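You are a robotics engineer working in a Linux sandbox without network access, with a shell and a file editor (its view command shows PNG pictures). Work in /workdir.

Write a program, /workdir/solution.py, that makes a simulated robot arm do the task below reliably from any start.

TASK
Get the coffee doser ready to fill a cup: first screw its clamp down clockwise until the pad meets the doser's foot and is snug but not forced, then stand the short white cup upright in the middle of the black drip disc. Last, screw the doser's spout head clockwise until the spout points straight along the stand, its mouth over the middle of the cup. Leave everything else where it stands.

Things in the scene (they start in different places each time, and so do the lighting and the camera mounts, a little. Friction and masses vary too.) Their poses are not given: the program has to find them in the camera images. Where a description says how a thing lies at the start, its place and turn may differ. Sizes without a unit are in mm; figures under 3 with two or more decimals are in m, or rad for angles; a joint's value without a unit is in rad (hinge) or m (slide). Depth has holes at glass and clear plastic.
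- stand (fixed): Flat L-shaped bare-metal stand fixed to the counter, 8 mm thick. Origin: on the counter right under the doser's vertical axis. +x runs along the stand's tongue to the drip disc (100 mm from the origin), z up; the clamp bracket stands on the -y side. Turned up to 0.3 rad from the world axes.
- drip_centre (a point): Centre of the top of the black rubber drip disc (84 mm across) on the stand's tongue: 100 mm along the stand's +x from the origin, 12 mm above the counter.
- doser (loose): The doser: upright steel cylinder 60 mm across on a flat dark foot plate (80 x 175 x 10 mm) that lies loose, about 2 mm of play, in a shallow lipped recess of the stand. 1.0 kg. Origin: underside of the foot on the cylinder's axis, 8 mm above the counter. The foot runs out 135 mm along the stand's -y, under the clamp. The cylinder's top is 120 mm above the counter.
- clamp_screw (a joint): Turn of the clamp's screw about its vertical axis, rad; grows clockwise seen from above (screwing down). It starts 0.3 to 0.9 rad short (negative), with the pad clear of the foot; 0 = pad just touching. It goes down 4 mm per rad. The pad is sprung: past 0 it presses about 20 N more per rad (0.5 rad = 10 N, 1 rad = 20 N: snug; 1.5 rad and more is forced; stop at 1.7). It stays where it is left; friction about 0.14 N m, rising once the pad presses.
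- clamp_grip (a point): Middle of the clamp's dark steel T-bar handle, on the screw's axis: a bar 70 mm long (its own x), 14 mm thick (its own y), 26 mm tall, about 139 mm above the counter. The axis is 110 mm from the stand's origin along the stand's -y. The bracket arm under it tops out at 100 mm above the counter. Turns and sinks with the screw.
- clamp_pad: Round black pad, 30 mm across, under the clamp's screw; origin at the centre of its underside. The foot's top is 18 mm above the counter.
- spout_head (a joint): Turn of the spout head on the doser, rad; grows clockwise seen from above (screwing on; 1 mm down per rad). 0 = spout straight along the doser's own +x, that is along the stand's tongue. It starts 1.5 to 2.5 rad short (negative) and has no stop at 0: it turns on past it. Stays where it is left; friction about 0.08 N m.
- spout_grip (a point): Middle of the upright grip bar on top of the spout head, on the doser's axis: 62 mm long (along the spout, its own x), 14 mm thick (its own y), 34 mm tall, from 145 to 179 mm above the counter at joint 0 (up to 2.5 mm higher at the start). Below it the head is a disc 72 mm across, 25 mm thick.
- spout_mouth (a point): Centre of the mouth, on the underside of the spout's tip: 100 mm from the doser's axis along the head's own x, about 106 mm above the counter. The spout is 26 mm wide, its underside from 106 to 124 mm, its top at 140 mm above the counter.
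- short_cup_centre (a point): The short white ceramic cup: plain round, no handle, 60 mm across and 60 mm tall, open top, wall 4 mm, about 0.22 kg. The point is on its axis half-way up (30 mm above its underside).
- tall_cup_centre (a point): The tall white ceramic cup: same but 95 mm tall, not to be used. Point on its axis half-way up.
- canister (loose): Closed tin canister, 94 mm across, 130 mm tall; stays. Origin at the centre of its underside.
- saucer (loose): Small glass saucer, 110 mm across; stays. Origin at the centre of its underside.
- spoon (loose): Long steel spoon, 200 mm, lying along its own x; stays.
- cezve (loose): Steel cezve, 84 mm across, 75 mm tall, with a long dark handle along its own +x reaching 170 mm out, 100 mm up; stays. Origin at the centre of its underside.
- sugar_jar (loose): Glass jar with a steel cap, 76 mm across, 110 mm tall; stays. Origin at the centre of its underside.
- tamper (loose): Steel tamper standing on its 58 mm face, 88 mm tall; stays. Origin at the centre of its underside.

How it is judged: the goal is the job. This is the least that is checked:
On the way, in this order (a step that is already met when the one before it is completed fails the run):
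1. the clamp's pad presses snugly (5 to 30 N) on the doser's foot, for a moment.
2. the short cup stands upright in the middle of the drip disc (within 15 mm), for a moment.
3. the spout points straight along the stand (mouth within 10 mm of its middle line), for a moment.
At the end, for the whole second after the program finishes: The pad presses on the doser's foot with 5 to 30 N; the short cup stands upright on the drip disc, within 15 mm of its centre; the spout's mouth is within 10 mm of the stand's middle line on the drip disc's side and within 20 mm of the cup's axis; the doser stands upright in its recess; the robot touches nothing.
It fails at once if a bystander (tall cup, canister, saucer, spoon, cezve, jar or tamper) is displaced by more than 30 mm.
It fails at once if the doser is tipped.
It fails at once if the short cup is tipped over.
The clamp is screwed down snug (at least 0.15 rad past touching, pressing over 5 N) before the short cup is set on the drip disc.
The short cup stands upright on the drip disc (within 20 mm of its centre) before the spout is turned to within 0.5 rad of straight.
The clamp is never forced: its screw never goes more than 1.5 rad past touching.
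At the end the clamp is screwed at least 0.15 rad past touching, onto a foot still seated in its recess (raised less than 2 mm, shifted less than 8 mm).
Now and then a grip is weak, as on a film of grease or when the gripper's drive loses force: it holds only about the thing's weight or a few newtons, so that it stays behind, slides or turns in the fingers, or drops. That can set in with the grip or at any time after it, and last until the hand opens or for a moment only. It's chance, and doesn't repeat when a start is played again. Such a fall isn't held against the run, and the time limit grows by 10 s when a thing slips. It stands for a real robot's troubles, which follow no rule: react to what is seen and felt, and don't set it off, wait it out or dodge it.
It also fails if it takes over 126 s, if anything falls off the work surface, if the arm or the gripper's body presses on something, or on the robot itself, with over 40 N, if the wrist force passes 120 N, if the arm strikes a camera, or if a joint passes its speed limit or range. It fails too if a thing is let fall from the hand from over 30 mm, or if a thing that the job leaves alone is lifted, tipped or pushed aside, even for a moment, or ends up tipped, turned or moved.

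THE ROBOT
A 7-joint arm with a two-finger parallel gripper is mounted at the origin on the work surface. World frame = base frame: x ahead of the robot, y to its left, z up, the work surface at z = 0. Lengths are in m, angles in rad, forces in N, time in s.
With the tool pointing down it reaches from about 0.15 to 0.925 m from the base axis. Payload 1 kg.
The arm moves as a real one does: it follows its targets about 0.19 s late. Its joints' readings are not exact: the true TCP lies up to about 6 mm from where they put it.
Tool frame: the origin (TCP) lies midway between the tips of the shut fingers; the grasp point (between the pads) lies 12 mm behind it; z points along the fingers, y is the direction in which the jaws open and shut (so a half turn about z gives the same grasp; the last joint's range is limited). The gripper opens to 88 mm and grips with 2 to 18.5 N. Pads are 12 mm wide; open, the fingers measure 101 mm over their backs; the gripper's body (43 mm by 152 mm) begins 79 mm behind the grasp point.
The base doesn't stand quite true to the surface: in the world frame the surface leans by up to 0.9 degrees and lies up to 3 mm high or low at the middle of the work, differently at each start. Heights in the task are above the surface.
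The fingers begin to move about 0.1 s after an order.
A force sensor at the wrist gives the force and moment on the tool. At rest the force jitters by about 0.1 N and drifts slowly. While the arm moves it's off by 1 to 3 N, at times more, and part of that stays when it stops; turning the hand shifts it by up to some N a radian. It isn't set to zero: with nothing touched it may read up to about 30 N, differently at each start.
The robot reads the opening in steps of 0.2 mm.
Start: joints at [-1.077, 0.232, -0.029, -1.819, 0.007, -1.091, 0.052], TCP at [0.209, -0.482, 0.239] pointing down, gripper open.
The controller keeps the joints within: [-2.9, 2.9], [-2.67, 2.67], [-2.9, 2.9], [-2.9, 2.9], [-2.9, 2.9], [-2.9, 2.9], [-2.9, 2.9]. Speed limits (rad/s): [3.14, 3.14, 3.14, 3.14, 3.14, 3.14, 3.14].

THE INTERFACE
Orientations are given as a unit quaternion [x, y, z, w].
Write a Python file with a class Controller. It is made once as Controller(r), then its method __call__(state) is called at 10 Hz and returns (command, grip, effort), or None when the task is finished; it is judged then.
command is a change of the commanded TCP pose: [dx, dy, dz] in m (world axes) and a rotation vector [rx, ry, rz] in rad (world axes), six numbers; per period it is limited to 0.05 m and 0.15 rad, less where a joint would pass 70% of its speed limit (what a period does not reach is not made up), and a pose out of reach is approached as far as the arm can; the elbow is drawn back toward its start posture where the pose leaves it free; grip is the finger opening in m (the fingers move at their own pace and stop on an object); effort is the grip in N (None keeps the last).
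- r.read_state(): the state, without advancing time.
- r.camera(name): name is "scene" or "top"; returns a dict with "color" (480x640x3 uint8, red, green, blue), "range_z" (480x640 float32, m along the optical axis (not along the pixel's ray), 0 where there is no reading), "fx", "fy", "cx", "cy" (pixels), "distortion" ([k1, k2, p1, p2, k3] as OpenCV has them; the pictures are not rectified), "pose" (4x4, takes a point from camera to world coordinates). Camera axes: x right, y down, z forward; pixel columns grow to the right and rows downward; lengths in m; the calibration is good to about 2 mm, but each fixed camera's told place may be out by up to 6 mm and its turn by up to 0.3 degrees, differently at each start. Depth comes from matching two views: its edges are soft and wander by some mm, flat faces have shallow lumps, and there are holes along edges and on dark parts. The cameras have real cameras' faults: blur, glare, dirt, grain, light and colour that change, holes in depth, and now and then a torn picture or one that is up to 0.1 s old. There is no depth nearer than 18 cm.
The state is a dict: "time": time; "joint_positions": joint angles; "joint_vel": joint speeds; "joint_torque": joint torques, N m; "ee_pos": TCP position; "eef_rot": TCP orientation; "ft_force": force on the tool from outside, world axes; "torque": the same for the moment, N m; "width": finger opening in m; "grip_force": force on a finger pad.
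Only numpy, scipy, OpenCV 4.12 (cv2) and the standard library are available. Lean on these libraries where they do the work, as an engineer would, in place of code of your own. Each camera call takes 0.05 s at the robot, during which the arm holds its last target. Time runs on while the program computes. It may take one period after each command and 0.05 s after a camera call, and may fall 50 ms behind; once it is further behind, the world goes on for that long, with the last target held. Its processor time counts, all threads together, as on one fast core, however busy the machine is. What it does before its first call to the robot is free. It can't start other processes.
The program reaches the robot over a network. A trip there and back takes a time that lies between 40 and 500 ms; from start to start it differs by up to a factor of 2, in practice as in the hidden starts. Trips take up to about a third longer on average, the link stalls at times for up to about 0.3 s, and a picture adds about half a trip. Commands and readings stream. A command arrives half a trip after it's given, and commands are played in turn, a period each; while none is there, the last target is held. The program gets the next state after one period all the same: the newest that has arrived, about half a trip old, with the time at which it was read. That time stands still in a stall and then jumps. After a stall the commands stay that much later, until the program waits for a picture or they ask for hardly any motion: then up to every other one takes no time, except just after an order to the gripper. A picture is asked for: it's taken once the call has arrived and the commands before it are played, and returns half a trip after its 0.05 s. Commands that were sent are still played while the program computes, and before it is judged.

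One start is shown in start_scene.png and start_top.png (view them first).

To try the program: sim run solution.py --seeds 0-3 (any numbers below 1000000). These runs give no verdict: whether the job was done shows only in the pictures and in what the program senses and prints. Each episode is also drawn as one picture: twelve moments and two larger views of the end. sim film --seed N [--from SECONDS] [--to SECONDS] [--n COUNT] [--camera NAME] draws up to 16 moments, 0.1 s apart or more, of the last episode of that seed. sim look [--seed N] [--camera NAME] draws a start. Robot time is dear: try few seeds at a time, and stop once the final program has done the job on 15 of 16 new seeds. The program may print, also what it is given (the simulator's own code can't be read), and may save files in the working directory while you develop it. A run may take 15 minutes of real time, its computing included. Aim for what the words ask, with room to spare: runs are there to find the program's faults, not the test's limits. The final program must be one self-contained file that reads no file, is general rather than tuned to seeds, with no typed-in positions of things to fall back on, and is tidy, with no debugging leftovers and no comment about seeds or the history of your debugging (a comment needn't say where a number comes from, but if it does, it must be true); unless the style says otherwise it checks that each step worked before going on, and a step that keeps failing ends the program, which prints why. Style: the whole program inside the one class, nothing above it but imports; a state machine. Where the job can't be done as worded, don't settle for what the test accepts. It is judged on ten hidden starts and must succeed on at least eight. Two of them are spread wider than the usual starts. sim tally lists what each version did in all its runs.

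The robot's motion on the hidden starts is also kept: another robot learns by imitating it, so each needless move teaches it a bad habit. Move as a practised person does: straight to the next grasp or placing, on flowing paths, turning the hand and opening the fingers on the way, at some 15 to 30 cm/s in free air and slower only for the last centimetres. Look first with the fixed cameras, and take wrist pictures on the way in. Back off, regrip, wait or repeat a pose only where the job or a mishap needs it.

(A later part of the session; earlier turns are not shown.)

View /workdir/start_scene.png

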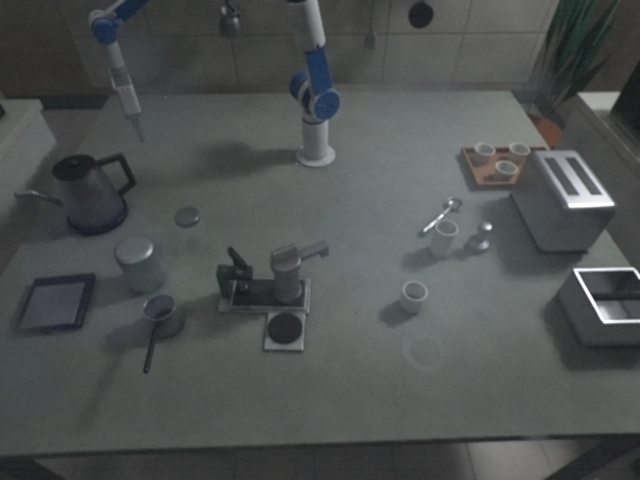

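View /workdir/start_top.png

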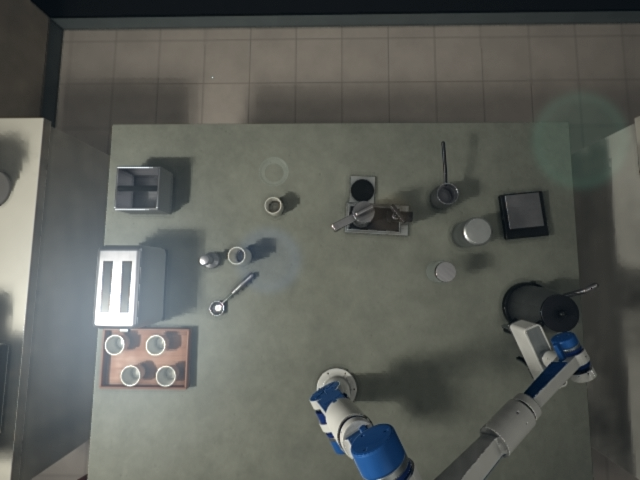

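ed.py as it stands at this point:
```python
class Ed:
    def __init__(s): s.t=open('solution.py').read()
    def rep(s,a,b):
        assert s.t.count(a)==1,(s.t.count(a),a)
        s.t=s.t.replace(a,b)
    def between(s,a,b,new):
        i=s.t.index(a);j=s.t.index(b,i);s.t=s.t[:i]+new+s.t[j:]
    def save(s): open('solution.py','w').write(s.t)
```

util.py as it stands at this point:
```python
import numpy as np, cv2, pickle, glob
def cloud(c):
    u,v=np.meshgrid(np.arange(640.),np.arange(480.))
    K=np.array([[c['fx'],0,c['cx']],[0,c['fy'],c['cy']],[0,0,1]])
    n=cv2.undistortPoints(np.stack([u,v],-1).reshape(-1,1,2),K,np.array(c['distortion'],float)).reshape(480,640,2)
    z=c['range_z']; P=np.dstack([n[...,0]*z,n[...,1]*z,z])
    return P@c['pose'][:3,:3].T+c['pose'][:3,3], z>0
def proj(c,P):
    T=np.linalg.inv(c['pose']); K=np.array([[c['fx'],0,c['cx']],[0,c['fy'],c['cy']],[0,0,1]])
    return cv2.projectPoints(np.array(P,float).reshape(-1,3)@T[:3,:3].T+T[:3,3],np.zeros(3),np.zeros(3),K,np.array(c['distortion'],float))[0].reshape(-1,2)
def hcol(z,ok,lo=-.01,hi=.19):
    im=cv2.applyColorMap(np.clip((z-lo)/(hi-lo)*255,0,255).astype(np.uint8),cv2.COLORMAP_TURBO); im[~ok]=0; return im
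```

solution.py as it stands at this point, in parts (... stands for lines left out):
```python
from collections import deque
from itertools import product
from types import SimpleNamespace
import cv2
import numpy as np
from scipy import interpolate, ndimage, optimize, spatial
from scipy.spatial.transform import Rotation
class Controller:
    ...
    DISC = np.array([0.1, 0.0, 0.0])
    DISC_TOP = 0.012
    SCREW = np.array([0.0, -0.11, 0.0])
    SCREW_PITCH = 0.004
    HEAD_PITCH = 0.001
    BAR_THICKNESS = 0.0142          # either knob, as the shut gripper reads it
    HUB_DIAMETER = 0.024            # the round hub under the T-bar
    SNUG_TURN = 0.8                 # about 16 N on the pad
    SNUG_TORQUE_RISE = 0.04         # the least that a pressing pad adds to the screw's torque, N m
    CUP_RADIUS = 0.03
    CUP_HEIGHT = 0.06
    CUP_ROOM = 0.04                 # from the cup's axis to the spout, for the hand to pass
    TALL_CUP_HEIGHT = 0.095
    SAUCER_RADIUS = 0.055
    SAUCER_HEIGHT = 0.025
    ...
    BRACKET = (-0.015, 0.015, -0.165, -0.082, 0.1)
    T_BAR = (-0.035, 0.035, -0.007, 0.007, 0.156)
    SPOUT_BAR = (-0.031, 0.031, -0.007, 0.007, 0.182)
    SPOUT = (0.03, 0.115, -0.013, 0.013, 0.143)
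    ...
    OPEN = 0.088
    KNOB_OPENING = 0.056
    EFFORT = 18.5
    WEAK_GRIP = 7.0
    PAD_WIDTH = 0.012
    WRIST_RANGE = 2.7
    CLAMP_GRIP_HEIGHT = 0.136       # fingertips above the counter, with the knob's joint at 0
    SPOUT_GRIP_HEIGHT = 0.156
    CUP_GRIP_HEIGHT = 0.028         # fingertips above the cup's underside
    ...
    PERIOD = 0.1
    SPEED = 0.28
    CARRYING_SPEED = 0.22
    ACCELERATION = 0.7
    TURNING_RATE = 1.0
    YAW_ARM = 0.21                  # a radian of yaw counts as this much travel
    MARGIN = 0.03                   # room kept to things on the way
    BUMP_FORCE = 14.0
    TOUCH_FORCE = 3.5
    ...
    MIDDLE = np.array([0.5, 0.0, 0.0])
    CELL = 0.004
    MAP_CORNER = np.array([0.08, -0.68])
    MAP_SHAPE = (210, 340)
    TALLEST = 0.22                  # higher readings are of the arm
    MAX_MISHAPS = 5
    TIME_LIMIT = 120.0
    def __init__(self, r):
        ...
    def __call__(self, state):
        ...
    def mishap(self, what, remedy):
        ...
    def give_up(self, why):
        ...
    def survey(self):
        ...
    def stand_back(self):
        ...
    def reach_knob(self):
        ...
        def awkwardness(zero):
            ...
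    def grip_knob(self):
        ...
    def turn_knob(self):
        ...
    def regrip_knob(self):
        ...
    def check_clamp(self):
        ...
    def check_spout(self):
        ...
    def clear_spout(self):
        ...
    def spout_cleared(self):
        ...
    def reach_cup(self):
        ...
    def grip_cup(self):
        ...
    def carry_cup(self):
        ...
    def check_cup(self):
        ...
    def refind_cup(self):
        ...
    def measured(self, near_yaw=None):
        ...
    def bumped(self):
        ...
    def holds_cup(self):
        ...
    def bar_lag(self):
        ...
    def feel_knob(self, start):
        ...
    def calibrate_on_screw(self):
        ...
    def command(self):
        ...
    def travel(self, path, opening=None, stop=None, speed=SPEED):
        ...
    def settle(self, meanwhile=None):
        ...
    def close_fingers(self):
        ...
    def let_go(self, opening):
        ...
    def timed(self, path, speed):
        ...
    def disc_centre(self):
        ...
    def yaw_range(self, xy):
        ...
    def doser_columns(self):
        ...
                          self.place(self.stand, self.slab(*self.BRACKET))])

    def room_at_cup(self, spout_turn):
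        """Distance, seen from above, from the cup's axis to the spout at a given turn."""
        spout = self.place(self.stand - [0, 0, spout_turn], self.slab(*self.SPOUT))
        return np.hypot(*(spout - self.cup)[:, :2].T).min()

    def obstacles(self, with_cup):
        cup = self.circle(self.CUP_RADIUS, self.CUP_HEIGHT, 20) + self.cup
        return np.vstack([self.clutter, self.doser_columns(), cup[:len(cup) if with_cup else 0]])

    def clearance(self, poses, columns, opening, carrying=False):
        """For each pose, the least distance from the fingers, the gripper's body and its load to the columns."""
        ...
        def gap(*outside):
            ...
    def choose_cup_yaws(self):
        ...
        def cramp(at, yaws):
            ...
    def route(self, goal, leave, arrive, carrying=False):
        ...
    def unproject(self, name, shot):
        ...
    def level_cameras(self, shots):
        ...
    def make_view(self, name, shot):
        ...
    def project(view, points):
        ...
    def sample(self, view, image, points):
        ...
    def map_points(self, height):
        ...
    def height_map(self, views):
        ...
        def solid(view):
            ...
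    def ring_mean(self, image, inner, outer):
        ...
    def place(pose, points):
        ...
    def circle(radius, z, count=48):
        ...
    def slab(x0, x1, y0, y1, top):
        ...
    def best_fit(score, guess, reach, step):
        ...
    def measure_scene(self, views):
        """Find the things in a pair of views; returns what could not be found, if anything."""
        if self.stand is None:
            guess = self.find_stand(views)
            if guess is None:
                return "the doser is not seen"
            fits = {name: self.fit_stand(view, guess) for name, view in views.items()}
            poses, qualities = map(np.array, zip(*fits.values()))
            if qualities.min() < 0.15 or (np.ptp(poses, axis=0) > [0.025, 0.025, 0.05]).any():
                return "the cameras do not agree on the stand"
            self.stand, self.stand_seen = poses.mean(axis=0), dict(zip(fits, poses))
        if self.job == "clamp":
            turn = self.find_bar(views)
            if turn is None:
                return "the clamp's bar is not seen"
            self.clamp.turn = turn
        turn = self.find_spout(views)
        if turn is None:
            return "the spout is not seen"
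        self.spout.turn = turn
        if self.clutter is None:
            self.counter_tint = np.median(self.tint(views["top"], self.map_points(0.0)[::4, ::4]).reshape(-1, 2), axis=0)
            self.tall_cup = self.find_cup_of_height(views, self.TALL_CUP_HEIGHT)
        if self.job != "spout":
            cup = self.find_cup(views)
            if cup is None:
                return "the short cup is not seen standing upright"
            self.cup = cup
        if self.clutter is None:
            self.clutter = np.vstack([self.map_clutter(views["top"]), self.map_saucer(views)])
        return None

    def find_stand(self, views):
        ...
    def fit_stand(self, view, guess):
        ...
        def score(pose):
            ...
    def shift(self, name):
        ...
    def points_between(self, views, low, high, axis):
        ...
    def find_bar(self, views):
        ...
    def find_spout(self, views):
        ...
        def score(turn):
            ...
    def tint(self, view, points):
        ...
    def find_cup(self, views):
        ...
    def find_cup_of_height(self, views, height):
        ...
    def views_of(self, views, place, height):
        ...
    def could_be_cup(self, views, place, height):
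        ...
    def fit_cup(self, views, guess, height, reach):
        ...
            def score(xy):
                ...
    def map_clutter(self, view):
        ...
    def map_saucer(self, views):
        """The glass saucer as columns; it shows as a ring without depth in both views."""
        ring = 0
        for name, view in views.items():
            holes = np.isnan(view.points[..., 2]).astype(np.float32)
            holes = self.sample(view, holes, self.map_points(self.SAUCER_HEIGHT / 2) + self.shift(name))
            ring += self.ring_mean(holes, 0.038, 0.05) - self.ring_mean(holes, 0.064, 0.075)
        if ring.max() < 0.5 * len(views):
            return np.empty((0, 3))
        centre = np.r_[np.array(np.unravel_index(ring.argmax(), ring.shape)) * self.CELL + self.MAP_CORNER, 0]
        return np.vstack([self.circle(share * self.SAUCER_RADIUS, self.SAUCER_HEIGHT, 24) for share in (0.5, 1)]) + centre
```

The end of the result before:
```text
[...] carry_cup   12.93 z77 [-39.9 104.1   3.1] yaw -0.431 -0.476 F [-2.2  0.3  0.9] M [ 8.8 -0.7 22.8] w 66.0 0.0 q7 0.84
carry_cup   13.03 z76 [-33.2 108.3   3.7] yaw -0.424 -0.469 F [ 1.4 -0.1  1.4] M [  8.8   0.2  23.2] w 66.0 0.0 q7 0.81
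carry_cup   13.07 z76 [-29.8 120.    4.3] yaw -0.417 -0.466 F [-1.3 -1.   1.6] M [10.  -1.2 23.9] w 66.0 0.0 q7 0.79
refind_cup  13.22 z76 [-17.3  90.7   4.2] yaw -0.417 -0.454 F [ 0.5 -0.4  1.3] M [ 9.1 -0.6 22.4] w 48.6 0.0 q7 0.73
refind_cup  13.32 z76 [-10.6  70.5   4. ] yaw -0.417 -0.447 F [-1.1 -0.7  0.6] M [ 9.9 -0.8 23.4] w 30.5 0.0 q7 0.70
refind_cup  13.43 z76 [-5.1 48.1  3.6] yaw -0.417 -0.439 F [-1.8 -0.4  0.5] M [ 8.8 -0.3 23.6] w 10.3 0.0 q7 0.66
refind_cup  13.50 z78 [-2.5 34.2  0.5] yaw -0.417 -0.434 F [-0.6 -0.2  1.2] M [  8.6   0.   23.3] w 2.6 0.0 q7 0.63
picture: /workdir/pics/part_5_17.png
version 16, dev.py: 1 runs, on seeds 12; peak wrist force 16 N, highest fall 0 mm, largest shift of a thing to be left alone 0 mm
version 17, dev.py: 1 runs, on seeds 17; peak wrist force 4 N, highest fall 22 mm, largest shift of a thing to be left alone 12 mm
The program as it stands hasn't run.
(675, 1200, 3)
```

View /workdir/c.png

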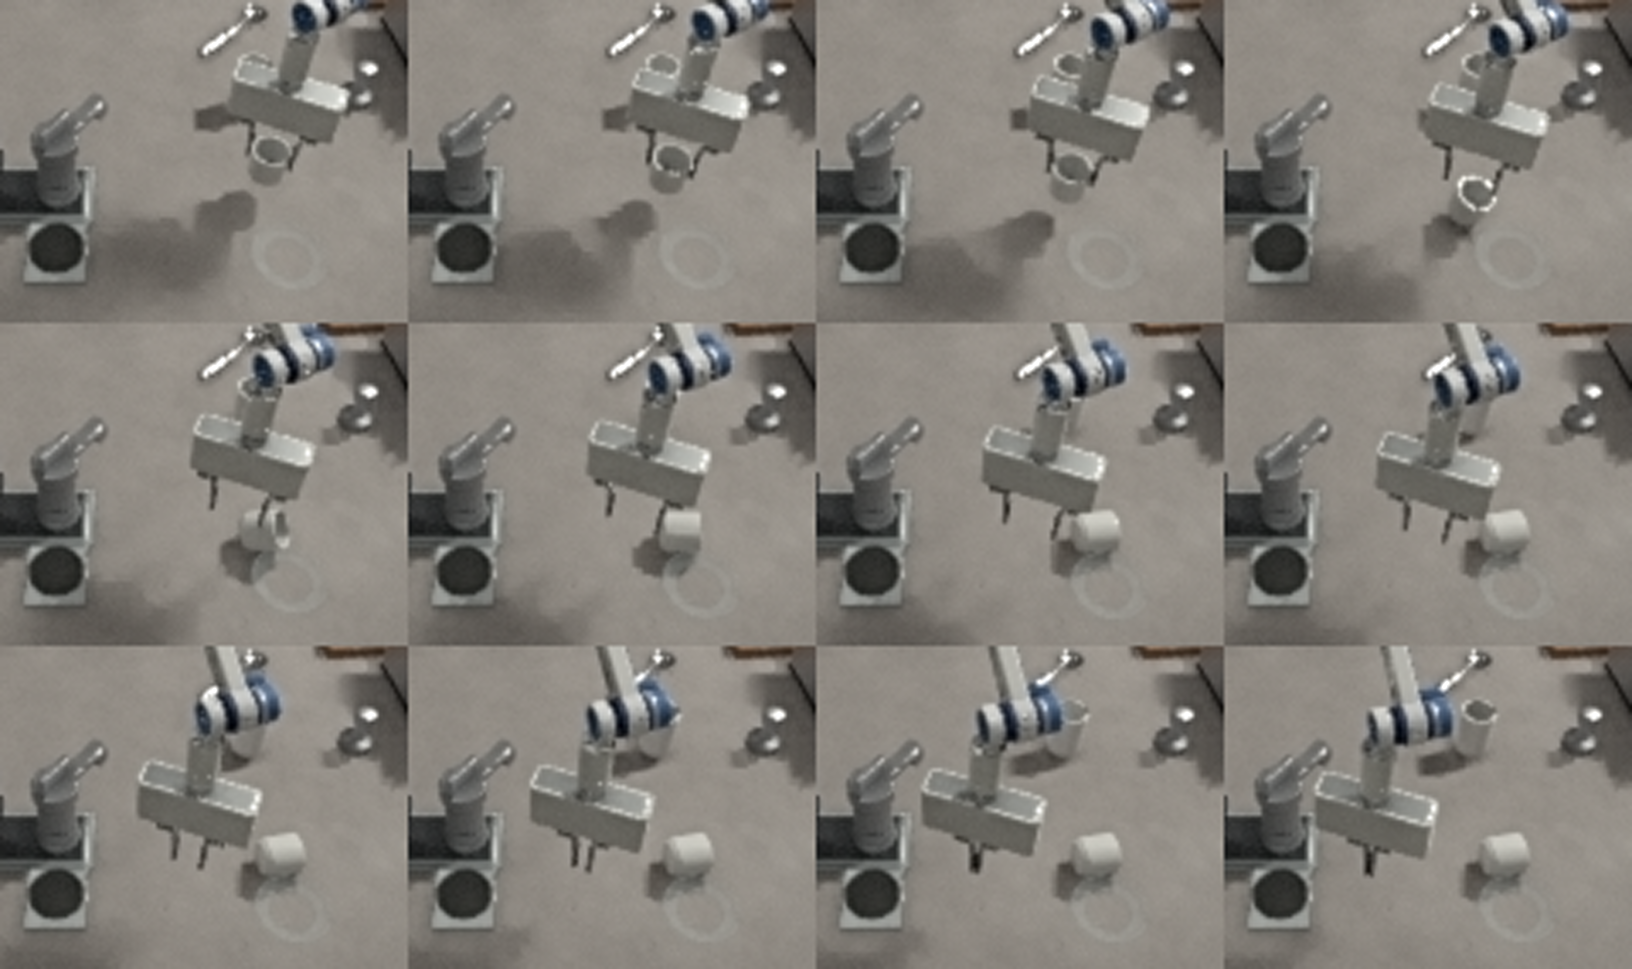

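```bash
cd /workdir; sed -n 1,470p solution.py; awk 'length>120{print FILENAME": "NR": "length}' solution.py; wc -l solution.py
```

```text
from collections import deque
from itertools import product
from types import SimpleNamespace

import cv2
import numpy as np
from scipy import interpolate, ndimage, optimize, spatial
from scipy.spatial.transform import Rotation


class Controller:
    """Screws the doser's clamp down, stands the short cup on the drip disc and turns the spout over it.

    A state machine: each state is a generator method that yields once per control period and
    returns the name of the next state.

        survey -> reach_knob -> grip_knob -> turn_knob -> check_clamp
               -> reach_cup -> grip_cup -> carry_cup -> check_cup
               -> reach_knob -> grip_knob -> turn_knob -> check_spout -> done

    The clamp's T-bar and the spout's grip bar are both "knobs". Mishaps lead through regrip_knob,
    refind_cup, clear_spout or stand_back; a step that keeps failing leads to "failed".

    Poses are (x, y, z, yaw) of the downward-pointing hand in the counter's frame: the world frame
    levelled on the counter. Units are m, rad, N and s.
    """

    # The things; points are in the stand's frame.
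    DISC = np.array([0.1, 0.0, 0.0])
    DISC_TOP = 0.012
    SCREW = np.array([0.0, -0.11, 0.0])
    SCREW_PITCH = 0.004
    HEAD_PITCH = 0.001
    BAR_THICKNESS = 0.0142          # either knob, as the shut gripper reads it
    HUB_DIAMETER = 0.024            # the round hub under the T-bar
    SNUG_TURN = 0.8                 # about 16 N on the pad
    SNUG_TORQUE_RISE = 0.04         # the least that a pressing pad adds to the screw's torque, N m
    CUP_RADIUS = 0.03
    CUP_HEIGHT = 0.06
    CUP_ROOM = 0.04                 # from the cup's axis to the spout, for the hand to pass
    TALL_CUP_HEIGHT = 0.095
    SAUCER_RADIUS = 0.055
    SAUCER_HEIGHT = 0.025

    # Blocks (x from, x to, y from, y to, top), each in its own part's frame.
    BRACKET = (-0.015, 0.015, -0.165, -0.082, 0.1)
    T_BAR = (-0.035, 0.035, -0.007, 0.007, 0.156)
    SPOUT_BAR = (-0.031, 0.031, -0.007, 0.007, 0.182)
    SPOUT = (0.03, 0.115, -0.013, 0.013, 0.143)

    # The hand.
    OPEN = 0.088
    KNOB_OPENING = 0.056
    EFFORT = 18.5
    WEAK_GRIP = 7.0
    PAD_WIDTH = 0.012
    WRIST_RANGE = 2.7
    CLAMP_GRIP_HEIGHT = 0.136       # fingertips above the counter, with the knob's joint at 0
    SPOUT_GRIP_HEIGHT = 0.156
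    CUP_GRIP_HEIGHT = 0.028         # fingertips above the cup's underside

    # Motion.
    PERIOD = 0.1
    SPEED = 0.28
    CARRYING_SPEED = 0.22
    ACCELERATION = 0.7
    TURNING_RATE = 1.0
    YAW_ARM = 0.21                  # a radian of yaw counts as this much travel
    MARGIN = 0.03                   # room kept to things on the way
    BUMP_FORCE = 14.0
    TOUCH_FORCE = 3.5

    # The map of the counter.
    MIDDLE = np.array([0.5, 0.0, 0.0])
    CELL = 0.004
    MAP_CORNER = np.array([0.08, -0.68])
    MAP_SHAPE = (210, 340)
    TALLEST = 0.22                  # higher readings are of the arm

    MAX_MISHAPS = 5
    TIME_LIMIT = 120.0

    def __init__(self, r):
        self.robot = r
        self.rays, self.camera_pose = {}, {}
        self.origin, self.lean = np.zeros(3), Rotation.identity()
        self.offset = np.zeros(3)                   # from where the cameras see things to where the arm finds them
        self.stand = self.stand_seen = None         # the stand's pose: overall, and by each camera
        self.cup = self.tall_cup = self.clutter = self.counter_tint = None
        self.clamp = SimpleNamespace(axis=self.SCREW, height=self.CLAMP_GRIP_HEIGHT, pitch=self.SCREW_PITCH,
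                                     goal=self.SNUG_TURN, tolerance=0.2, turn=0.0, check="check_clamp")
        self.spout = SimpleNamespace(axis=np.zeros(3), height=self.SPOUT_GRIP_HEIGHT, pitch=self.HEAD_PITCH,
                                     goal=0.0, tolerance=0.035, turn=0.0, check="check_spout")
        self.job, self.knob = "clamp", self.clamp
        self.knob_zero = self.place_yaw = 0.0
        self.contacts = []                          # hand poses while the clamp's bar was held
        self.screw_torques = []                     # (turn, torque) while the screw was driven
        self.mishaps = {"clamp": 0, "cup": 0, "spout": 0}
        self.readings = deque(maxlen=12)
        self.forces = deque(maxlen=12)              # wrist forces since the hand got under way
        self.now = self.sent = self.home = None
        self.hand, self.opening = None, self.OPEN   # what the arm and the fingers are asked for
        self.state, self.activity = "survey", self.survey()

    def __call__(self, state):
        self.now = state
        if self.sent is None:
            self.sent = np.array(state["ee_pos"]), Rotation.from_quat(state["eef_rot"])
        if not self.readings or state["time"] > self.readings[-1]["time"]:
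            self.readings.append(state)
            self.forces.append(state["ft_force"])
        if state["time"] > self.TIME_LIMIT:
            self.state = self.give_up(f"out of time in state {self.state}")
        while self.state not in ("done", "failed"):
            try:
                next(self.activity)
                return self.command(), self.opening, self.EFFORT
            except StopIteration as ended:
                self.state = ended.value
                if self.state not in ("done", "failed"):
                    self.activity = getattr(self, self.state)()
        return None

    def mishap(self, what, remedy):
        """The state to go to after something went wrong: the remedy, unless the step keeps failing."""
        self.mishaps[self.job] += 1
        if self.mishaps[self.job] > self.MAX_MISHAPS:
            return self.give_up(f"{what}, and the step has failed {self.mishaps[self.job]} times")
        print(f"{self.now['time']:.1f} s: {what}; next: {remedy}")
        return remedy

    def give_up(self, why):
        print(f"Stopped at the {self.job}: {why}.")
        return "failed"

    # ------------------------------------------------------------------ states: looking

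    def survey(self):
        """Look with both cameras, the arm out of their way."""
        shots = {name: self.robot.camera(name) for name in ("top", "scene")}
        if self.stand is None:
            self.level_cameras(shots)
            self.hand = self.home = self.measured(near_yaw=0.0)
        trouble = self.measure_scene({name: self.make_view(name, shot) for name, shot in shots.items()})
        if trouble:
            yield
            return self.mishap(trouble, "survey")
        return "reach_cup" if self.job == "cup" else "reach_knob"

    def stand_back(self):
        """Let go and clear the cameras' view for a new survey."""
        yield from self.let_go(self.OPEN)
        yield from self.travel(self.route(self.home, leave=0.06, arrive=0.0))
        yield from self.settle()
        return "survey"

    # ------------------------------------------------------------------ states: clamp and spout

    def reach_knob(self):
        knob = self.knob
        axis = self.place(self.stand, knob.axis)[:2]
        low, high = self.yaw_range(axis)

        def awkwardness(zero):
            first, last = zero - knob.turn, zero - knob.goal
            return (abs(first - self.hand[3]) + 40 * abs(first - np.clip(first, low, high))
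                    + 20 * abs(last - np.clip(last, low, high)))

        # The hand's yaw when it holds the knob at joint 0; half turns give the same grasp.
        self.knob_zero = min(self.stand[2] + np.pi * np.arange(-2, 3), key=awkwardness)
        goal = np.r_[axis, knob.height - knob.pitch * knob.turn, np.clip(self.knob_zero - knob.turn, low, high)]
        leave = 0.0 if self.hand[2] > self.TALLEST else 0.035
        path = self.route(goal, leave, arrive=0.03)
        if not (yield from self.travel(path, opening=self.KNOB_OPENING, stop=self.bumped)):
            return self.mishap(f"the hand bumped into something on its way to the {self.job}", "stand_back")
        return "grip_knob"

    def grip_knob(self):
        yield from self.close_fingers()
        on_hub = self.knob is self.clamp and -0.004 < self.now["width"] - self.HUB_DIAMETER < 0.001
        if on_hub and self.clamp.height < self.CLAMP_GRIP_HEIGHT + 0.006:
            self.clamp.height += 0.004
            return self.mishap("the fingers caught the hub under the clamp's bar", "regrip_knob")
        if self.now["width"] < 0.01 or self.bar_lag() > 0.25:
            return self.mishap(f"the fingers did not close flat on the {self.job}'s bar", "stand_back")
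        if self.now["grip_force"] < self.WEAK_GRIP:
            return self.mishap(f"the grip on the {self.job}'s bar is weak", "regrip_knob")
        return "turn_knob"

    def turn_knob(self):
        """Turn the hand with the knob, sinking with its thread and yielding sideways to its axis."""
        knob, start = self.knob, self.hand.copy()
        turn = np.clip(self.knob_zero - knob.goal, *self.yaw_range(start[:2])) - start[3]
        end = start + np.array([0, 0, knob.pitch, 1]) * turn
        slip_lag = self.bar_lag() + 0.25
        for pose in self.timed(np.linspace(start, end, 60), self.TURNING_RATE * self.YAW_ARM):
            if self.bar_lag() > slip_lag:
                break
            self.feel_knob(start)
            self.hand[2:] = pose[2:]
            yield
        yield from self.settle(lambda: self.feel_knob(start))
        if self.now["width"] < 0.01:
            return self.mishap(f"the {self.job}'s bar left the fingers", "stand_back")
        knob.turn = self.knob_zero - self.measured()[3] + np.sign(turn) * self.bar_lag()
        if abs(knob.turn - knob.goal) <= knob.tolerance:
            return knob.check
        if abs(self.knob_zero - knob.goal - end[3]) > knob.tolerance / 2:
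            yield from self.let_go(self.KNOB_OPENING)
            return self.mishap(f"the wrist could not turn the {self.job} all the way", "reach_knob")
        return self.mishap(f"the {self.job}'s bar did not follow the fingers", "regrip_knob")

    def regrip_knob(self):
        """Open, and line the fingers up with the bar again."""
        yield from self.let_go(np.clip(self.now["width"] + 0.025, self.KNOB_OPENING, self.OPEN))
        goal = np.r_[self.hand[:2], self.knob.height - self.knob.pitch * self.knob.turn, self.knob_zero - self.knob.turn]
        yield from self.travel(np.linspace(self.hand, goal, 30))
        return "grip_knob"

    def check_clamp(self):
        """The screw is at its snug turn; the pad's pressure must also show in the torque it took."""
        torques = [torque for _, torque in sorted(self.screw_torques)]
        free = max(1, sum(turn < 0.1 for turn, _ in self.screw_torques))
        rise = np.median(torques[-5:]) - np.median(torques[:free]) if torques else 0.0
        if rise < self.SNUG_TORQUE_RISE:
            if self.clamp.turn > 1.0:
                return self.give_up("the screw is well past touching but its pad does not press")
            self.clamp.goal = self.clamp.turn + 0.15
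            return self.mishap("the pad does not press yet", "turn_knob")
        print(f"Clamp snug: {self.clamp.turn:.2f} rad past touching, torque up by {rise:.2f} N m.")
        self.calibrate_on_screw()
        self.job = "cup"
        yield from self.let_go(self.OPEN)
        return "reach_cup"

    def check_spout(self):
        """Let go, lift clear and see that the spout is straight."""
        yield from self.let_go(self.KNOB_OPENING)
        yield from self.travel(np.linspace(self.hand, self.hand + [0, 0, 0.06, 0], 30))
        views = {"scene": self.make_view("scene", self.robot.camera("scene"))}
        turn = self.find_spout(views)
        if turn is None:
            return self.mishap("the spout cannot be seen", "stand_back")
        if abs(turn) > 0.07:
            self.spout.turn = turn
            return self.mishap(f"the spout is {turn:.2f} rad off straight", "reach_knob")
        print(f"Spout straight: {self.spout.turn:.3f} rad by the hand, {turn:.3f} rad by the camera.")
        return "done"

    # ------------------------------------------------------------------ states: cup

    def clear_spout(self):
        """Swing the spout off a cup that stands under it, keeping it far from straight."""
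        turns = np.linspace(-2.5, -1.4, 23)
        room = np.array([min(self.room_at_cup(turn), 1.5 * self.CUP_ROOM) for turn in turns])
        self.spout.goal = turns[np.argmax(100 * room - 0.1 * np.abs(turns - self.spout.turn))]
        self.job, self.knob, self.spout.check = "spout", self.spout, "spout_cleared"
        yield from self.let_go(self.KNOB_OPENING)
        return "reach_knob"

    def spout_cleared(self):
        self.job, self.spout.goal, self.spout.check = "cup", 0.0, "check_spout"
        yield from self.let_go(self.OPEN)
        return "reach_cup"

    def reach_cup(self):
        if self.room_at_cup(self.spout.turn) < self.CUP_ROOM:
            return self.mishap("the cup stands too close under the spout", "clear_spout")
        pick_yaw, self.place_yaw = self.choose_cup_yaws()
        path = self.route(np.r_[self.cup + [0, 0, self.CUP_GRIP_HEIGHT], pick_yaw], leave=0.03, arrive=0.045)
        if not (yield from self.travel(path, opening=self.OPEN, stop=self.bumped)):
            return self.mishap("the hand bumped into something on its way to the cup", "refind_cup")
        return "grip_cup"

    def grip_cup(self):
        yield from self.close_fingers()
        if not self.holds_cup():
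            return self.mishap("the fingers did not close across the cup", "refind_cup")
        if self.now["grip_force"] < self.WEAK_GRIP:
            yield from self.let_go(self.OPEN)
            return self.mishap("the grip on the cup is weak", "grip_cup")
        return "carry_cup"

    def carry_cup(self):
        """Carry the cup to the disc and lower it until the disc takes its weight."""
        goal = np.r_[self.disc_centre() + [0, 0, self.CUP_GRIP_HEIGHT + 0.0015], self.place_yaw]
        path = self.route(goal, leave=0.025, arrive=0.015, carrying=True)
        if (yield from self.travel(path, stop=lambda: self.bumped() or not self.holds_cup(), speed=self.CARRYING_SPEED)):
            hanging = np.median([reading["ft_force"][2] for reading in self.readings])
            while self.holds_cup() and self.hand[2] > goal[2] - 0.011:
                if self.now["ft_force"][2] > hanging + self.TOUCH_FORCE and self.measured()[2] < goal[2] + 0.025:
                    self.hand[2] = max(self.hand[2], min(self.measured()[2] - 0.001, goal[2] + 0.003))
                    break
                self.hand[2] -= 0.0004
                yield
        if not self.holds_cup():
            return self.mishap("the cup slipped from the fingers", "refind_cup")
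        if np.linalg.norm(self.hand[:2] - goal[:2]) > 0.005:
            self.hand = self.measured()
            yield from self.travel(np.linspace(self.hand, self.hand + [0, 0, 0.04, 0], 30))
            return self.mishap("the cup bumped into something on its way", "carry_cup")
        return "check_cup"

    def check_cup(self):
        """Let go, and see that the cup stands in the middle of the disc."""
        yield from self.let_go(self.OPEN)
        view, disc = self.make_view("scene", self.robot.camera("scene")), self.disc_centre()
        seen, quality = self.fit_cup({"scene": view}, disc, self.CUP_HEIGHT, reach=0.024)
        if quality < 0.15:
            return self.mishap("the cup is not seen upright on the disc", "refind_cup")
        self.cup, miss = seen, np.linalg.norm(seen - disc)
        if miss > 0.008:
            return self.mishap(f"the cup stands {1000 * miss:.0f} mm from the disc's middle", "reach_cup")
        print(f"Cup on the disc: {1000 * miss:.1f} mm from its middle.")
        self.job, self.knob = "spout", self.spout
        return "reach_knob"

    def refind_cup(self):
        """Lift the open hand and look where the cup has got to."""
        yield from self.let_go(self.OPEN)
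        above = np.r_[self.hand[:2], max(self.hand[2], 0.15), self.hand[3]]
        yield from self.travel(np.linspace(self.hand, above, 30))
        yield from self.settle()
        cup = self.find_cup({name: self.make_view(name, self.robot.camera(name)) for name in ("top", "scene")})
        if cup is None:
            return "stand_back"
        self.cup = cup
        return "reach_cup"

    # ------------------------------------------------------------------ feeling

    def measured(self, near_yaw=None):
        """The hand's pose as last read."""
        near_yaw = self.hand[3] if near_yaw is None else near_yaw
        x_axis = (self.lean.inv() * Rotation.from_quat(self.now["eef_rot"])).apply([1, 0, 0])
        yaw = near_yaw + np.angle(complex(*x_axis[:2]) * np.exp(-1j * near_yaw))
        return np.r_[self.lean.inv().apply(self.now["ee_pos"] - self.origin) - self.offset, yaw]

    def bumped(self):
        """Whether the wrist force has leapt from its level of the last second; the sensor has no fixed zero."""
        forces = np.array(self.forces)
        return len(forces) > 4 and np.linalg.norm(forces[-1] - np.median(forces[:-2], axis=0)) > self.BUMP_FORCE

    def holds_cup(self):
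        return abs(self.now["width"] - 2 * self.CUP_RADIUS) < 0.007

    def bar_lag(self):
        """How far a knob's bar is askew between the pads, from how far it wedges them apart."""
        lags = np.linspace(0, 1.3, 66)
        return np.interp(self.now["width"], self.BAR_THICKNESS / np.cos(lags) + self.PAD_WIDTH * np.tan(lags), lags)

    def feel_knob(self, start):
        """Move the target to where the knob has pulled the hand, and note what the clamp's screw feels like."""
        pose = self.measured()
        if self.now["width"] < 0.01:
            return
        self.hand[:2] = np.clip(self.hand[:2] + 0.4 * (pose[:2] - self.hand[:2]), start[:2] - 0.015, start[:2] + 0.015)
        if self.knob is self.clamp:
            if self.bar_lag() < 0.25:
                self.contacts.append(pose)
            if self.now["joint_vel"][6] > 0.1:
                # The last joint's own torque: unlike the wrist sensor's, it does not drift with the yaw.
                self.screw_torques.append((self.knob_zero - pose[3] - self.bar_lag(), self.now["joint_torque"][6]))

    def calibrate_on_screw(self):
        """The screw's axis lay midway between the pads at every yaw: compare that with where it was seen."""
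        if not self.contacts:
            return
        poses = np.array(self.contacts)
        across = np.c_[-np.sin(poses[:, 3]), np.cos(poses[:, 3])]
        errors = (across * (poses[:, :2] - self.place(self.stand, self.SCREW)[:2])).sum(axis=1)
        shift = np.linalg.solve(across.T @ across + 0.005 * len(poses) * np.eye(2), across.T @ errors)
        self.offset[:2] += shift
        self.hand[:2] -= shift

    # ------------------------------------------------------------------ moving

    def command(self):
        """The step from the pose last sent to the one now asked for."""
        position = self.origin + self.lean.apply(self.hand[:3] + self.offset)
        rotation = self.lean * Rotation.from_euler("xz", [np.pi, self.hand[3]])
        move, turn = position - self.sent[0], (rotation * self.sent[1].inv()).as_rotvec()
        move *= 0.045 / max(0.045, np.linalg.norm(move))
        turn *= 0.145 / max(0.145, np.linalg.norm(turn))
        self.sent = self.sent[0] + move, Rotation.from_rotvec(turn) * self.sent[1]
        return np.r_[move, turn]

    def travel(self, path, opening=None, stop=None, speed=SPEED):
        """Follow a path, setting the fingers half-way along it; False if stop() cut it short."""
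        poses = self.timed(path, speed)
        for index, pose in enumerate(poses):
            if np.linalg.norm(self.measured()[:3] - path[0, :3]) < 0.012:
                self.forces.clear()     # readings lag, and these still show the last contact
            if stop and stop():
                return False
            if opening and index >= len(poses) // 2:
                self.opening = opening
            self.hand = pose.copy()
            yield
        return True

    def settle(self, meanwhile=None):
        """Wait until the readings show that the arm has played its commands and come to rest."""
        for waited in range(25):
            before = self.readings[-2]
            speed = np.abs(self.now["joint_positions"] - before["joint_positions"]).max() / self.PERIOD
            error = np.abs(self.measured() - self.hand)
            if (error < [0.008, 0.008, 0.008, 0.015]).all() or (waited > 12 and speed < 0.08):
                return
            if meanwhile:
                meanwhile()
            yield

    def close_fingers(self):
        """Close, and wait until the fingers have stopped on something."""
        yield
        was_open, seen_open = self.opening, False
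        self.opening = 0.0
        for _ in range(30):
            yield
            before, now = self.readings[-2], self.now
            seen_open = seen_open or now["grip_force"] < 0.5
            stopped = abs(before["width"] - now["width"]) < 0.0005 and (before["grip_force"] > 0.5 or now["width"] < 0.003)
            if seen_open and now["width"] < was_open - 0.003 and (stopped or now["grip_force"] > 0.9 * self.EFFORT):
                return

    def let_go(self, opening):
        """Open the fingers, and give them the time to leave what they hold."""
        if self.opening < opening:
            self.opening = opening
            for _ in range(3):
                yield

    def timed(self, path, speed):
        """One pose per period along a path: gentle starts, slower in bends and over the last centimetres."""
        steps = np.diff(path, axis=0) * [1, 1, 1, self.YAW_ARM]
        lengths = np.linalg.norm(steps, axis=1)
        moving = lengths > 1e-7
        if moving.sum() < 2:
            return path[-1:]
        path, steps, lengths = path[np.r_[True, moving]], steps[moving], lengths[moving]
        along = np.r_[0, np.cumsum(lengths)]
        bend = np.linalg.norm(np.diff(steps[:, :3] / lengths[:, None], axis=0), axis=1) * 2 / (lengths[1:] + lengths[:-1])
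        limit = np.minimum(speed, np.r_[0, np.sqrt(self.ACCELERATION / (bend + 1e-6)), 0])
        limit = np.minimum(limit, 0.04 + 3.5 * (along[-1] - along))
        speeds = np.sqrt(limit ** 2 + 2 * self.ACCELERATION * np.abs(along[:, None] - along)).min(axis=1)
        times = np.r_[0, np.cumsum(2 * lengths / (speeds[1:] + speeds[:-1]))]
        ticks = np.linspace(0, times[-1], int(np.ceil(times[-1] / self.PERIOD)) + 1)[1:]
        return interpolate.make_interp_spline(times, path, k=1)(ticks)

    # ------------------------------------------------------------------ planning

    def disc_centre(self):
        return self.place(self.stand, self.DISC + [0, 0, self.DISC_TOP])

    def yaw_range(self, xy):
        """The hand's yaws that the last joint allows over a place; that joint turns against the yaw."""
        pose = self.measured()
        middle = pose[3] + self.now["joint_positions"][6] + np.arctan2(xy[1], xy[0]) - np.arctan2(pose[1], pose[0])
        return middle - self.WRIST_RANGE, middle + self.WRIST_RANGE

    def doser_columns(self):
        """The tall parts of the doser and its clamp as upright columns (x, y, top)."""
        x, y, yaw = self.stand
        head = [*self.circle(0.036, 0.148, 20), *self.slab(*self.SPOUT_BAR), *self.slab(*self.SPOUT)]
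        screw = (*self.place(self.stand, self.SCREW)[:2], yaw - self.clamp.turn)
        return np.vstack([self.place((x, y, yaw - self.spout.turn), head), self.place(screw, self.slab(*self.T_BAR)),
                          self.place(self.stand, self.slab(*self.BRACKET))])

    def room_at_cup(self, spout_turn):
solution.py: 216: 121
solution.py: 288: 121
solution.py: 423: 123
solution.py: 443: 122
solution.py: 693: 121
solution.py: 884: 122
884 solution.py
```

```bash
cd /workdir; python3 - <<'E'
from ed import Ed
e=Ed()
e.between("    def clear_spout","    def spout_cleared","")
e.rep('''            return self.mishap("the cup stands too close under the spout", "clear_spout")
''','''            self.job, self.knob = "spout", self.spout
            self.spout.goal, self.spout.check = self.spout_turn_clear_of_cup(), "spout_cleared"
            return self.mishap("the cup stands too close under the spout", "reach_knob")
''')
e.rep('''    def spout_cleared(self):
''','''    def spout_cleared(self):
        """The spout has been swung off the cup: back to the cup."""
''')
e.rep('''    def obstacles(self''','''    def spout_turn_clear_of_cup(self):
        """The nearest turn that frees a cup standing under the spout, and is still far from straight."""
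        turns = np.linspace(-2.5, -1.4, 23)
        room = np.array([min(self.room_at_cup(turn), 1.5 * self.CUP_ROOM) for turn in turns])
        return turns[np.argmax(100 * room - 0.1 * np.abs(turns - self.spout.turn))]

    def obstacles(self''')
e.rep("refind_cup, clear_spout or stand_back","refind_cup, spout_cleared or stand_back")
e.rep("# either knob, as the shut gripper reads it","# either knob's bar, plus one step of the gripper's reading")
e.rep('''        goal = np.r_[self.hand[:2], self.knob.height - self.knob.pitch * self.knob.turn, self.knob_zero - self.knob.turn]
''','''        knob = self.knob
        goal = np.r_[self.hand[:2], knob.height - knob.pitch * knob.turn, self.knob_zero - knob.turn]
''')
e.rep('''        if (yield from self.travel(path, stop=lambda: self.bumped() or not self.holds_cup(), speed=self.CARRYING_SPEED)):
''','''        arrived = yield from self.travel(path, stop=lambda: self.bumped() or not self.holds_cup(),
                                         speed=self.CARRYING_SPEED)
        if arrived:
''')
e.rep('''            stopped = abs(before["width"] - now["width"]) < 0.0005 and (before["grip_force"] > 0.5 or now["width"] < 0.003)
''','''            steady = abs(before["width"] - now["width"]) < 0.0005
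            stopped = steady and (before["grip_force"] > 0.5 or now["width"] < 0.003)
''')
e.rep('''        bend = np.linalg.norm(np.diff(steps[:, :3] / lengths[:, None], axis=0), axis=1) * 2 / (lengths[1:] + lengths[:-1])
''','''        headings = steps[:, :3] / lengths[:, None]
        bend = 2 * np.linalg.norm(np.diff(headings, axis=0), axis=1) / (lengths[1:] + lengths[:-1])
''')
e.rep('''            self.counter_tint = np.median(self.tint(views["top"], self.map_points(0.0)[::4, ::4]).reshape(-1, 2), axis=0)
''','''            self.counter_tint = np.median(self.tint(views["top"], self.map_points(0.0)[::4, ::4]), axis=(0, 1))
''')
e.rep('''        return np.vstack([self.circle(share * self.SAUCER_RADIUS, self.SAUCER_HEIGHT, 24) for share in (0.5, 1)]) + centre
''','''        rims = [self.circle(share * self.SAUCER_RADIUS, self.SAUCER_HEIGHT, 24) for share in (0.5, 1)]
        return np.vstack(rims) + centre
''')
e.save()
E
awk 'length>120{print NR}' solution.py; python3 plan.py 0 60 | tail -1; sim run solution.py --seeds 2000-2007 | sed 's/(forces.*limit)//'
```

```text
data/s139.pkl 48 [0.77 0.28] ['z235 clr21 cpu0.01', 'z216 clr29 cpu0.02', 'z72 clr21 cpu0.01', 'z219 clr10 cpu0.01'] [0.26 0.3 ]
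seed 2000: ran (28.28 s, 1.68 s of it while the program computed)
  peaks : {'wrist_N': 13.77, 'joint_speed': 0.4}
  printed:
    Clamp snug: 0.75 rad past touching, torque up by 0.12 N m.
    Cup on the disc: 0.6 mm from its middle.
    Spout straight: -0.010 rad by the hand, 0.006 rad by the camera.
seed 2001: ran (26.75 s, 1.59 s of it while the program computed)
  peaks : {'wrist_N': 12.54, 'joint_speed': 0.41}
  printed:
    Clamp snug: 0.79 rad past touching, torque up by 0.11 N m.
    Cup on the disc: 0.9 mm from its middle.
    Spout straight: -0.006 rad by the hand, 0.005 rad by the camera.
seed 2002: ran (28.09 s, 1.25 s of it while the program computed)
  peaks : {'wrist_N': 13.63, 'joint_speed': 0.4}
  printed:
    Clamp snug: 0.79 rad past touching, torque up by 0.11 N m.
    Cup on the disc: 0.3 mm from its middle.
    Spout straight: -0.010 rad by the hand, 0.007 rad by the camera.
seed 2003: ran (27.64 s, 1.65 s of it while the program computed)
  peaks : {'wrist_N': 15.75, 'joint_speed': 0.41}
  printed:
    Clamp snug: 0.79 rad past touching, torque up by 0.13 N m.
    Cup on the disc: 0.6 mm from its middle.
    Spout straight: -0.011 rad by the hand, 0.006 rad by the camera.
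seed 2004: ran (27.71 s, 0.92 s of it while the program computed)
  peaks : {'wrist_N': 18.08, 'joint_speed': 0.39}
  printed:
    Clamp snug: 0.79 rad past touching, torque up by 0.12 N m.
    Cup on the disc: 1.3 mm from its middle.
    Spout straight: -0.010 rad by the hand, 0.022 rad by the camera.
seed 2005: ran (26.0 s, 0.57 s of it while the program computed)
  peaks : {'wrist_N': 9.63, 'joint_speed': 0.4}
  printed:
    Clamp snug: 0.79 rad past touching, torque up by 0.13 N m.
    Cup on the disc: 2.1 mm from its middle.
    Spout straight: -0.009 rad by the hand, -0.003 rad by the camera.
seed 2006: ran (26.57 s, 0.78 s of it while the program computed)
  peaks : {'wrist_N': 13.96, 'joint_speed': 0.39}
  printed:
    Clamp snug: 0.79 rad past touching, torque up by 0.13 N m.
    Cup on the disc: 0.6 mm from its middle.
    Spout straight: -0.013 rad by the hand, 0.005 rad by the camera.
seed 2007: ran (25.51 s, 0.72 s of it while the program computed)
  peaks : {'wrist_N': 11.22, 'joint_speed': 0.41}
  printed:
    Clamp snug: 0.77 rad past touching, torque up by 0.11 N m.
    Cup on the disc: 2.0 mm from its middle.
    Spout straight: -0.009 rad by the hand, 0.001 rad by the camera.
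seed 2000 drawn, picture: /workdir/pics/film_97_2000.png
seed 2001 drawn, picture: /workdir/pics/film_97_2001.png
seed 2002 drawn, picture: /workdir/pics/film_97_2002.png
seed 2003 drawn, picture: /workdir/pics/film_97_2003.png
seed 2004 drawn, picture: /workdir/pics/film_97_2004.png
seed 2005 drawn, picture: /workdir/pics/film_97_2005.png
seed 2006 drawn, picture: /workdir/pics/film_97_2006.png
seed 2007 drawn, picture: /workdir/pics/film_97_2007.png
8 run
```

```bash
cd /workdir; sim run solution.py --seeds 2008-2015 | sed 's/(forces.*limit)//' | grep -v drawn; sim tally | tail -3; python3 - <<'E'
import cv2,glob,numpy as np
T=[]
for s in range(2000,2016):
    im=cv2.imread(glob.glob('pics/film_*_%d.png'%s)[0])
    t=cv2.resize(im[675+150:675+340,600+150:600+440],None,fx=1.6,fy=1.6,interpolation=cv2.INTER_CUBIC);t=np.clip(t*(115/t.mean()),0,255).astype(np.uint8);cv2.putText(t,str(s),(4,16),0,.6,(0,255,255));T.append(t)
cv2.imwrite('ends.png',np.vstack([np.hstack(T[i:i+4]) for i in range(0,16,4)]))
E
```

View /workdir/ends.png

```text
seed 2008: ran (27.26 s, 1.02 s of it while the program computed)
  peaks : {'wrist_N': 14.71, 'joint_speed': 0.39}
  printed:
    Clamp snug: 0.76 rad past touching, torque up by 0.10 N m.
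    Cup on the disc: 0.4 mm from its middle.
    Spout straight: -0.013 rad by the hand, -0.001 rad by the camera.
seed 2009: ran (26.85 s, 0.65 s of it while the program computed)
  peaks : {'wrist_N': 11.19, 'joint_speed': 0.4}
  printed:
    Clamp snug: 0.75 rad past touching, torque up by 0.11 N m.
    Cup on the disc: 0.6 mm from its middle.
    Spout straight: -0.013 rad by the hand, 0.009 rad by the camera.
seed 2010: ran (32.38 s, 1.08 s of it while the program computed)
  peaks : {'wrist_N': 12.5, 'joint_speed': 0.4}
  printed:
    Clamp snug: 0.79 rad past touching, torque up by 0.14 N m.
    13.2 s: the cup slipped from the fingers; next: refind_cup
    Cup on the disc: 1.4 mm from its middle.
    Spout straight: -0.012 rad by the hand, -0.015 rad by the camera.
seed 2011: ran (27.99 s, 0.74 s of it while the program computed)
  peaks : {'wrist_N': 16.17, 'joint_speed': 0.41}
  printed:
    Clamp snug: 0.79 rad past touching, torque up by 0.12 N m.
    Cup on the disc: 0.9 mm from its middle.
    Spout straight: -0.005 rad by the hand, 0.007 rad by the camera.
seed 2012: ran (25.75 s, 0.52 s of it while the program computed)
  peaks : {'wrist_N': 12.05, 'joint_speed': 0.4}
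  printed:
    Clamp snug: 0.79 rad past touching, torque up by 0.10 N m.
    Cup on the disc: 0.6 mm from its middle.
    Spout straight: -0.007 rad by the hand, -0.008 rad by the camera.
seed 2013: ran (28.67 s, 1.18 s of it while the program computed)
  peaks : {'wrist_N': 15.67, 'joint_speed': 0.4}
  printed:
    Clamp snug: 0.76 rad past touching, torque up by 0.11 N m.
    Cup on the disc: 1.7 mm from its middle.
    Spout straight: -0.007 rad by the hand, -0.009 rad by the camera.
seed 2014: ran (24.9 s, 0.93 s of it while the program computed)
  peaks : {'wrist_N': 21.48, 'joint_speed': 0.41}
  printed:
    Clamp snug: 0.79 rad past touching, torque up by 0.13 N m.
    Cup on the disc: 3.3 mm from its middle.
    Spout straight: -0.014 rad by the hand, 0.021 rad by the camera.
seed 2015: ran (24.54 s, 0.46 s of it while the program computed)
  peaks : {'wrist_N': 18.85, 'joint_speed': 0.41}
  printed:
    Clamp snug: 0.77 rad past touching, torque up by 0.10 N m.
    Cup on the disc: 1.7 mm from its middle.
    Spout straight: -0.009 rad by the hand, -0.019 rad by the camera.
8 run
version 16, dev.py: 1 runs, on seeds 12; peak wrist force 16 N, highest fall 0 mm, largest shift of a thing to be left alone 0 mm
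version 17, dev.py: 1 runs, on seeds 17; peak wrist force 4 N, highest fall 22 mm, largest shift of a thing to be left alone 12 mm
version 18, solution.py as it stands: 16 runs, on seeds 2000-2015; peak wrist force 22 N, highest fall 0 mm, largest shift of a thing to be left alone 0 mm
```

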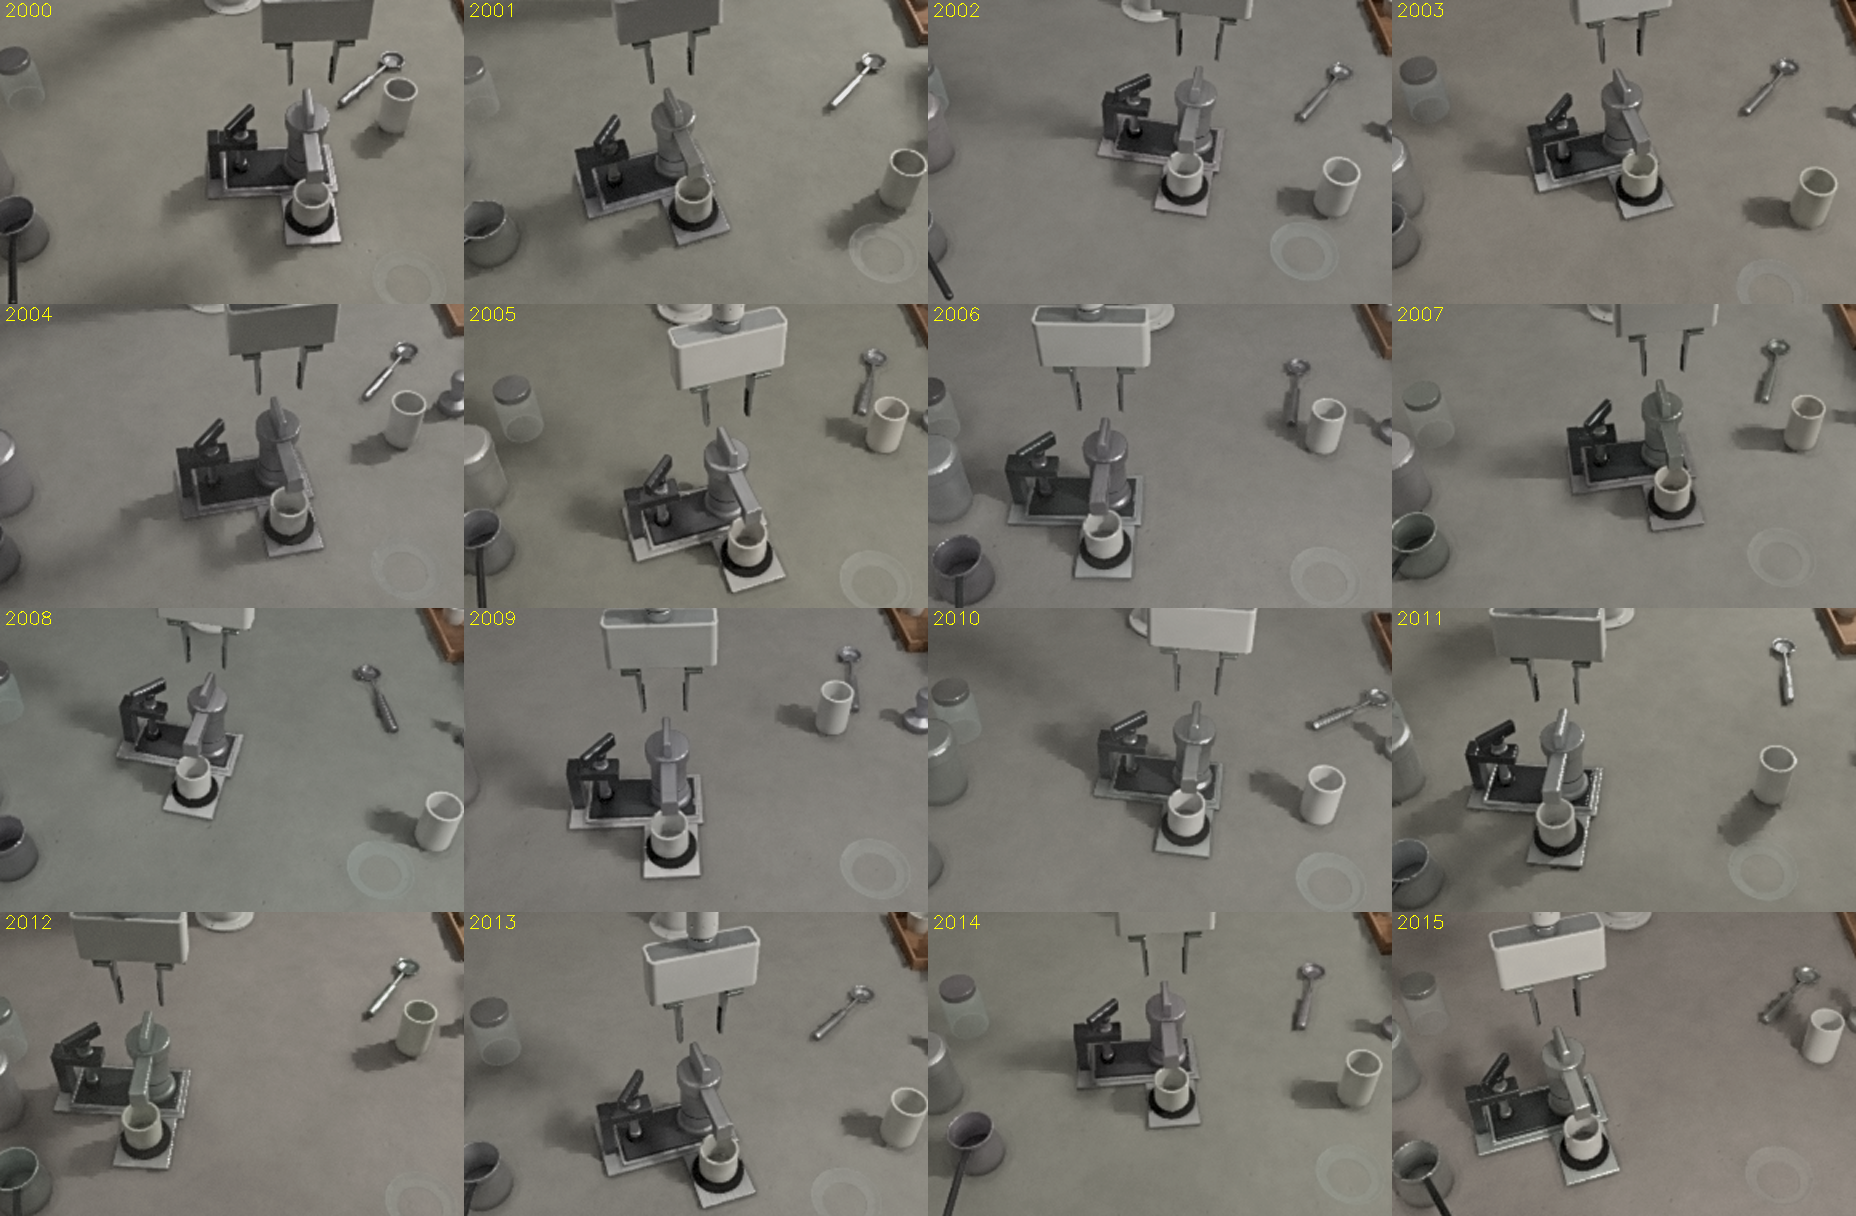

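```bash
cd /workdir; python3 - <<'E'
from util import *
from solution import Controller
d=pickle.load(open('data/s118.pkl','rb'));C=Controller(None);C.now=d['st']
sh={n:d[n][0] for n in('top','scene')};C.level_cameras(sh);C.hand=C.measured(0.);C.measure_scene({n:C.make_view(n,s) for n,s in sh.items()});C.job='cup'
def fin(g):
    try:
        while 1: next(g)
    except StopIteration as e: return e.value
print(fin(C.reach_cup()),C.job,C.spout.turn,C.spout.goal,C.room_at_cup(C.spout.goal),C.spout.check)
print(fin(C.spout_cleared()),C.job,C.spout.goal,C.spout.check)
E
grep -n -i "seed\|open(\|pickle" solution.py; mkdir -p dev; mv *.part *.sh *.log a.png b.png c.png ends.png data $(ls *.py | grep -v solution.py) dev/; rm -rf __pycache__; ls; sim tally | tail -1
```

```text
0.0 s: the cup stands too close under the spout; next: reach_knob
reach_knob spout -1.621718750000042 -1.9 0.062153404378291664 spout_cleared
reach_cup cup 0.0 check_spout
dev
pics
solution.py
start_scene.png
start_top.png
version 18, solution.py as it stands: 16 runs, on seeds 2000-2015; peak wrist force 22 N, highest fall 0 mm, largest shift of a thing to be left alone 0 mm
```

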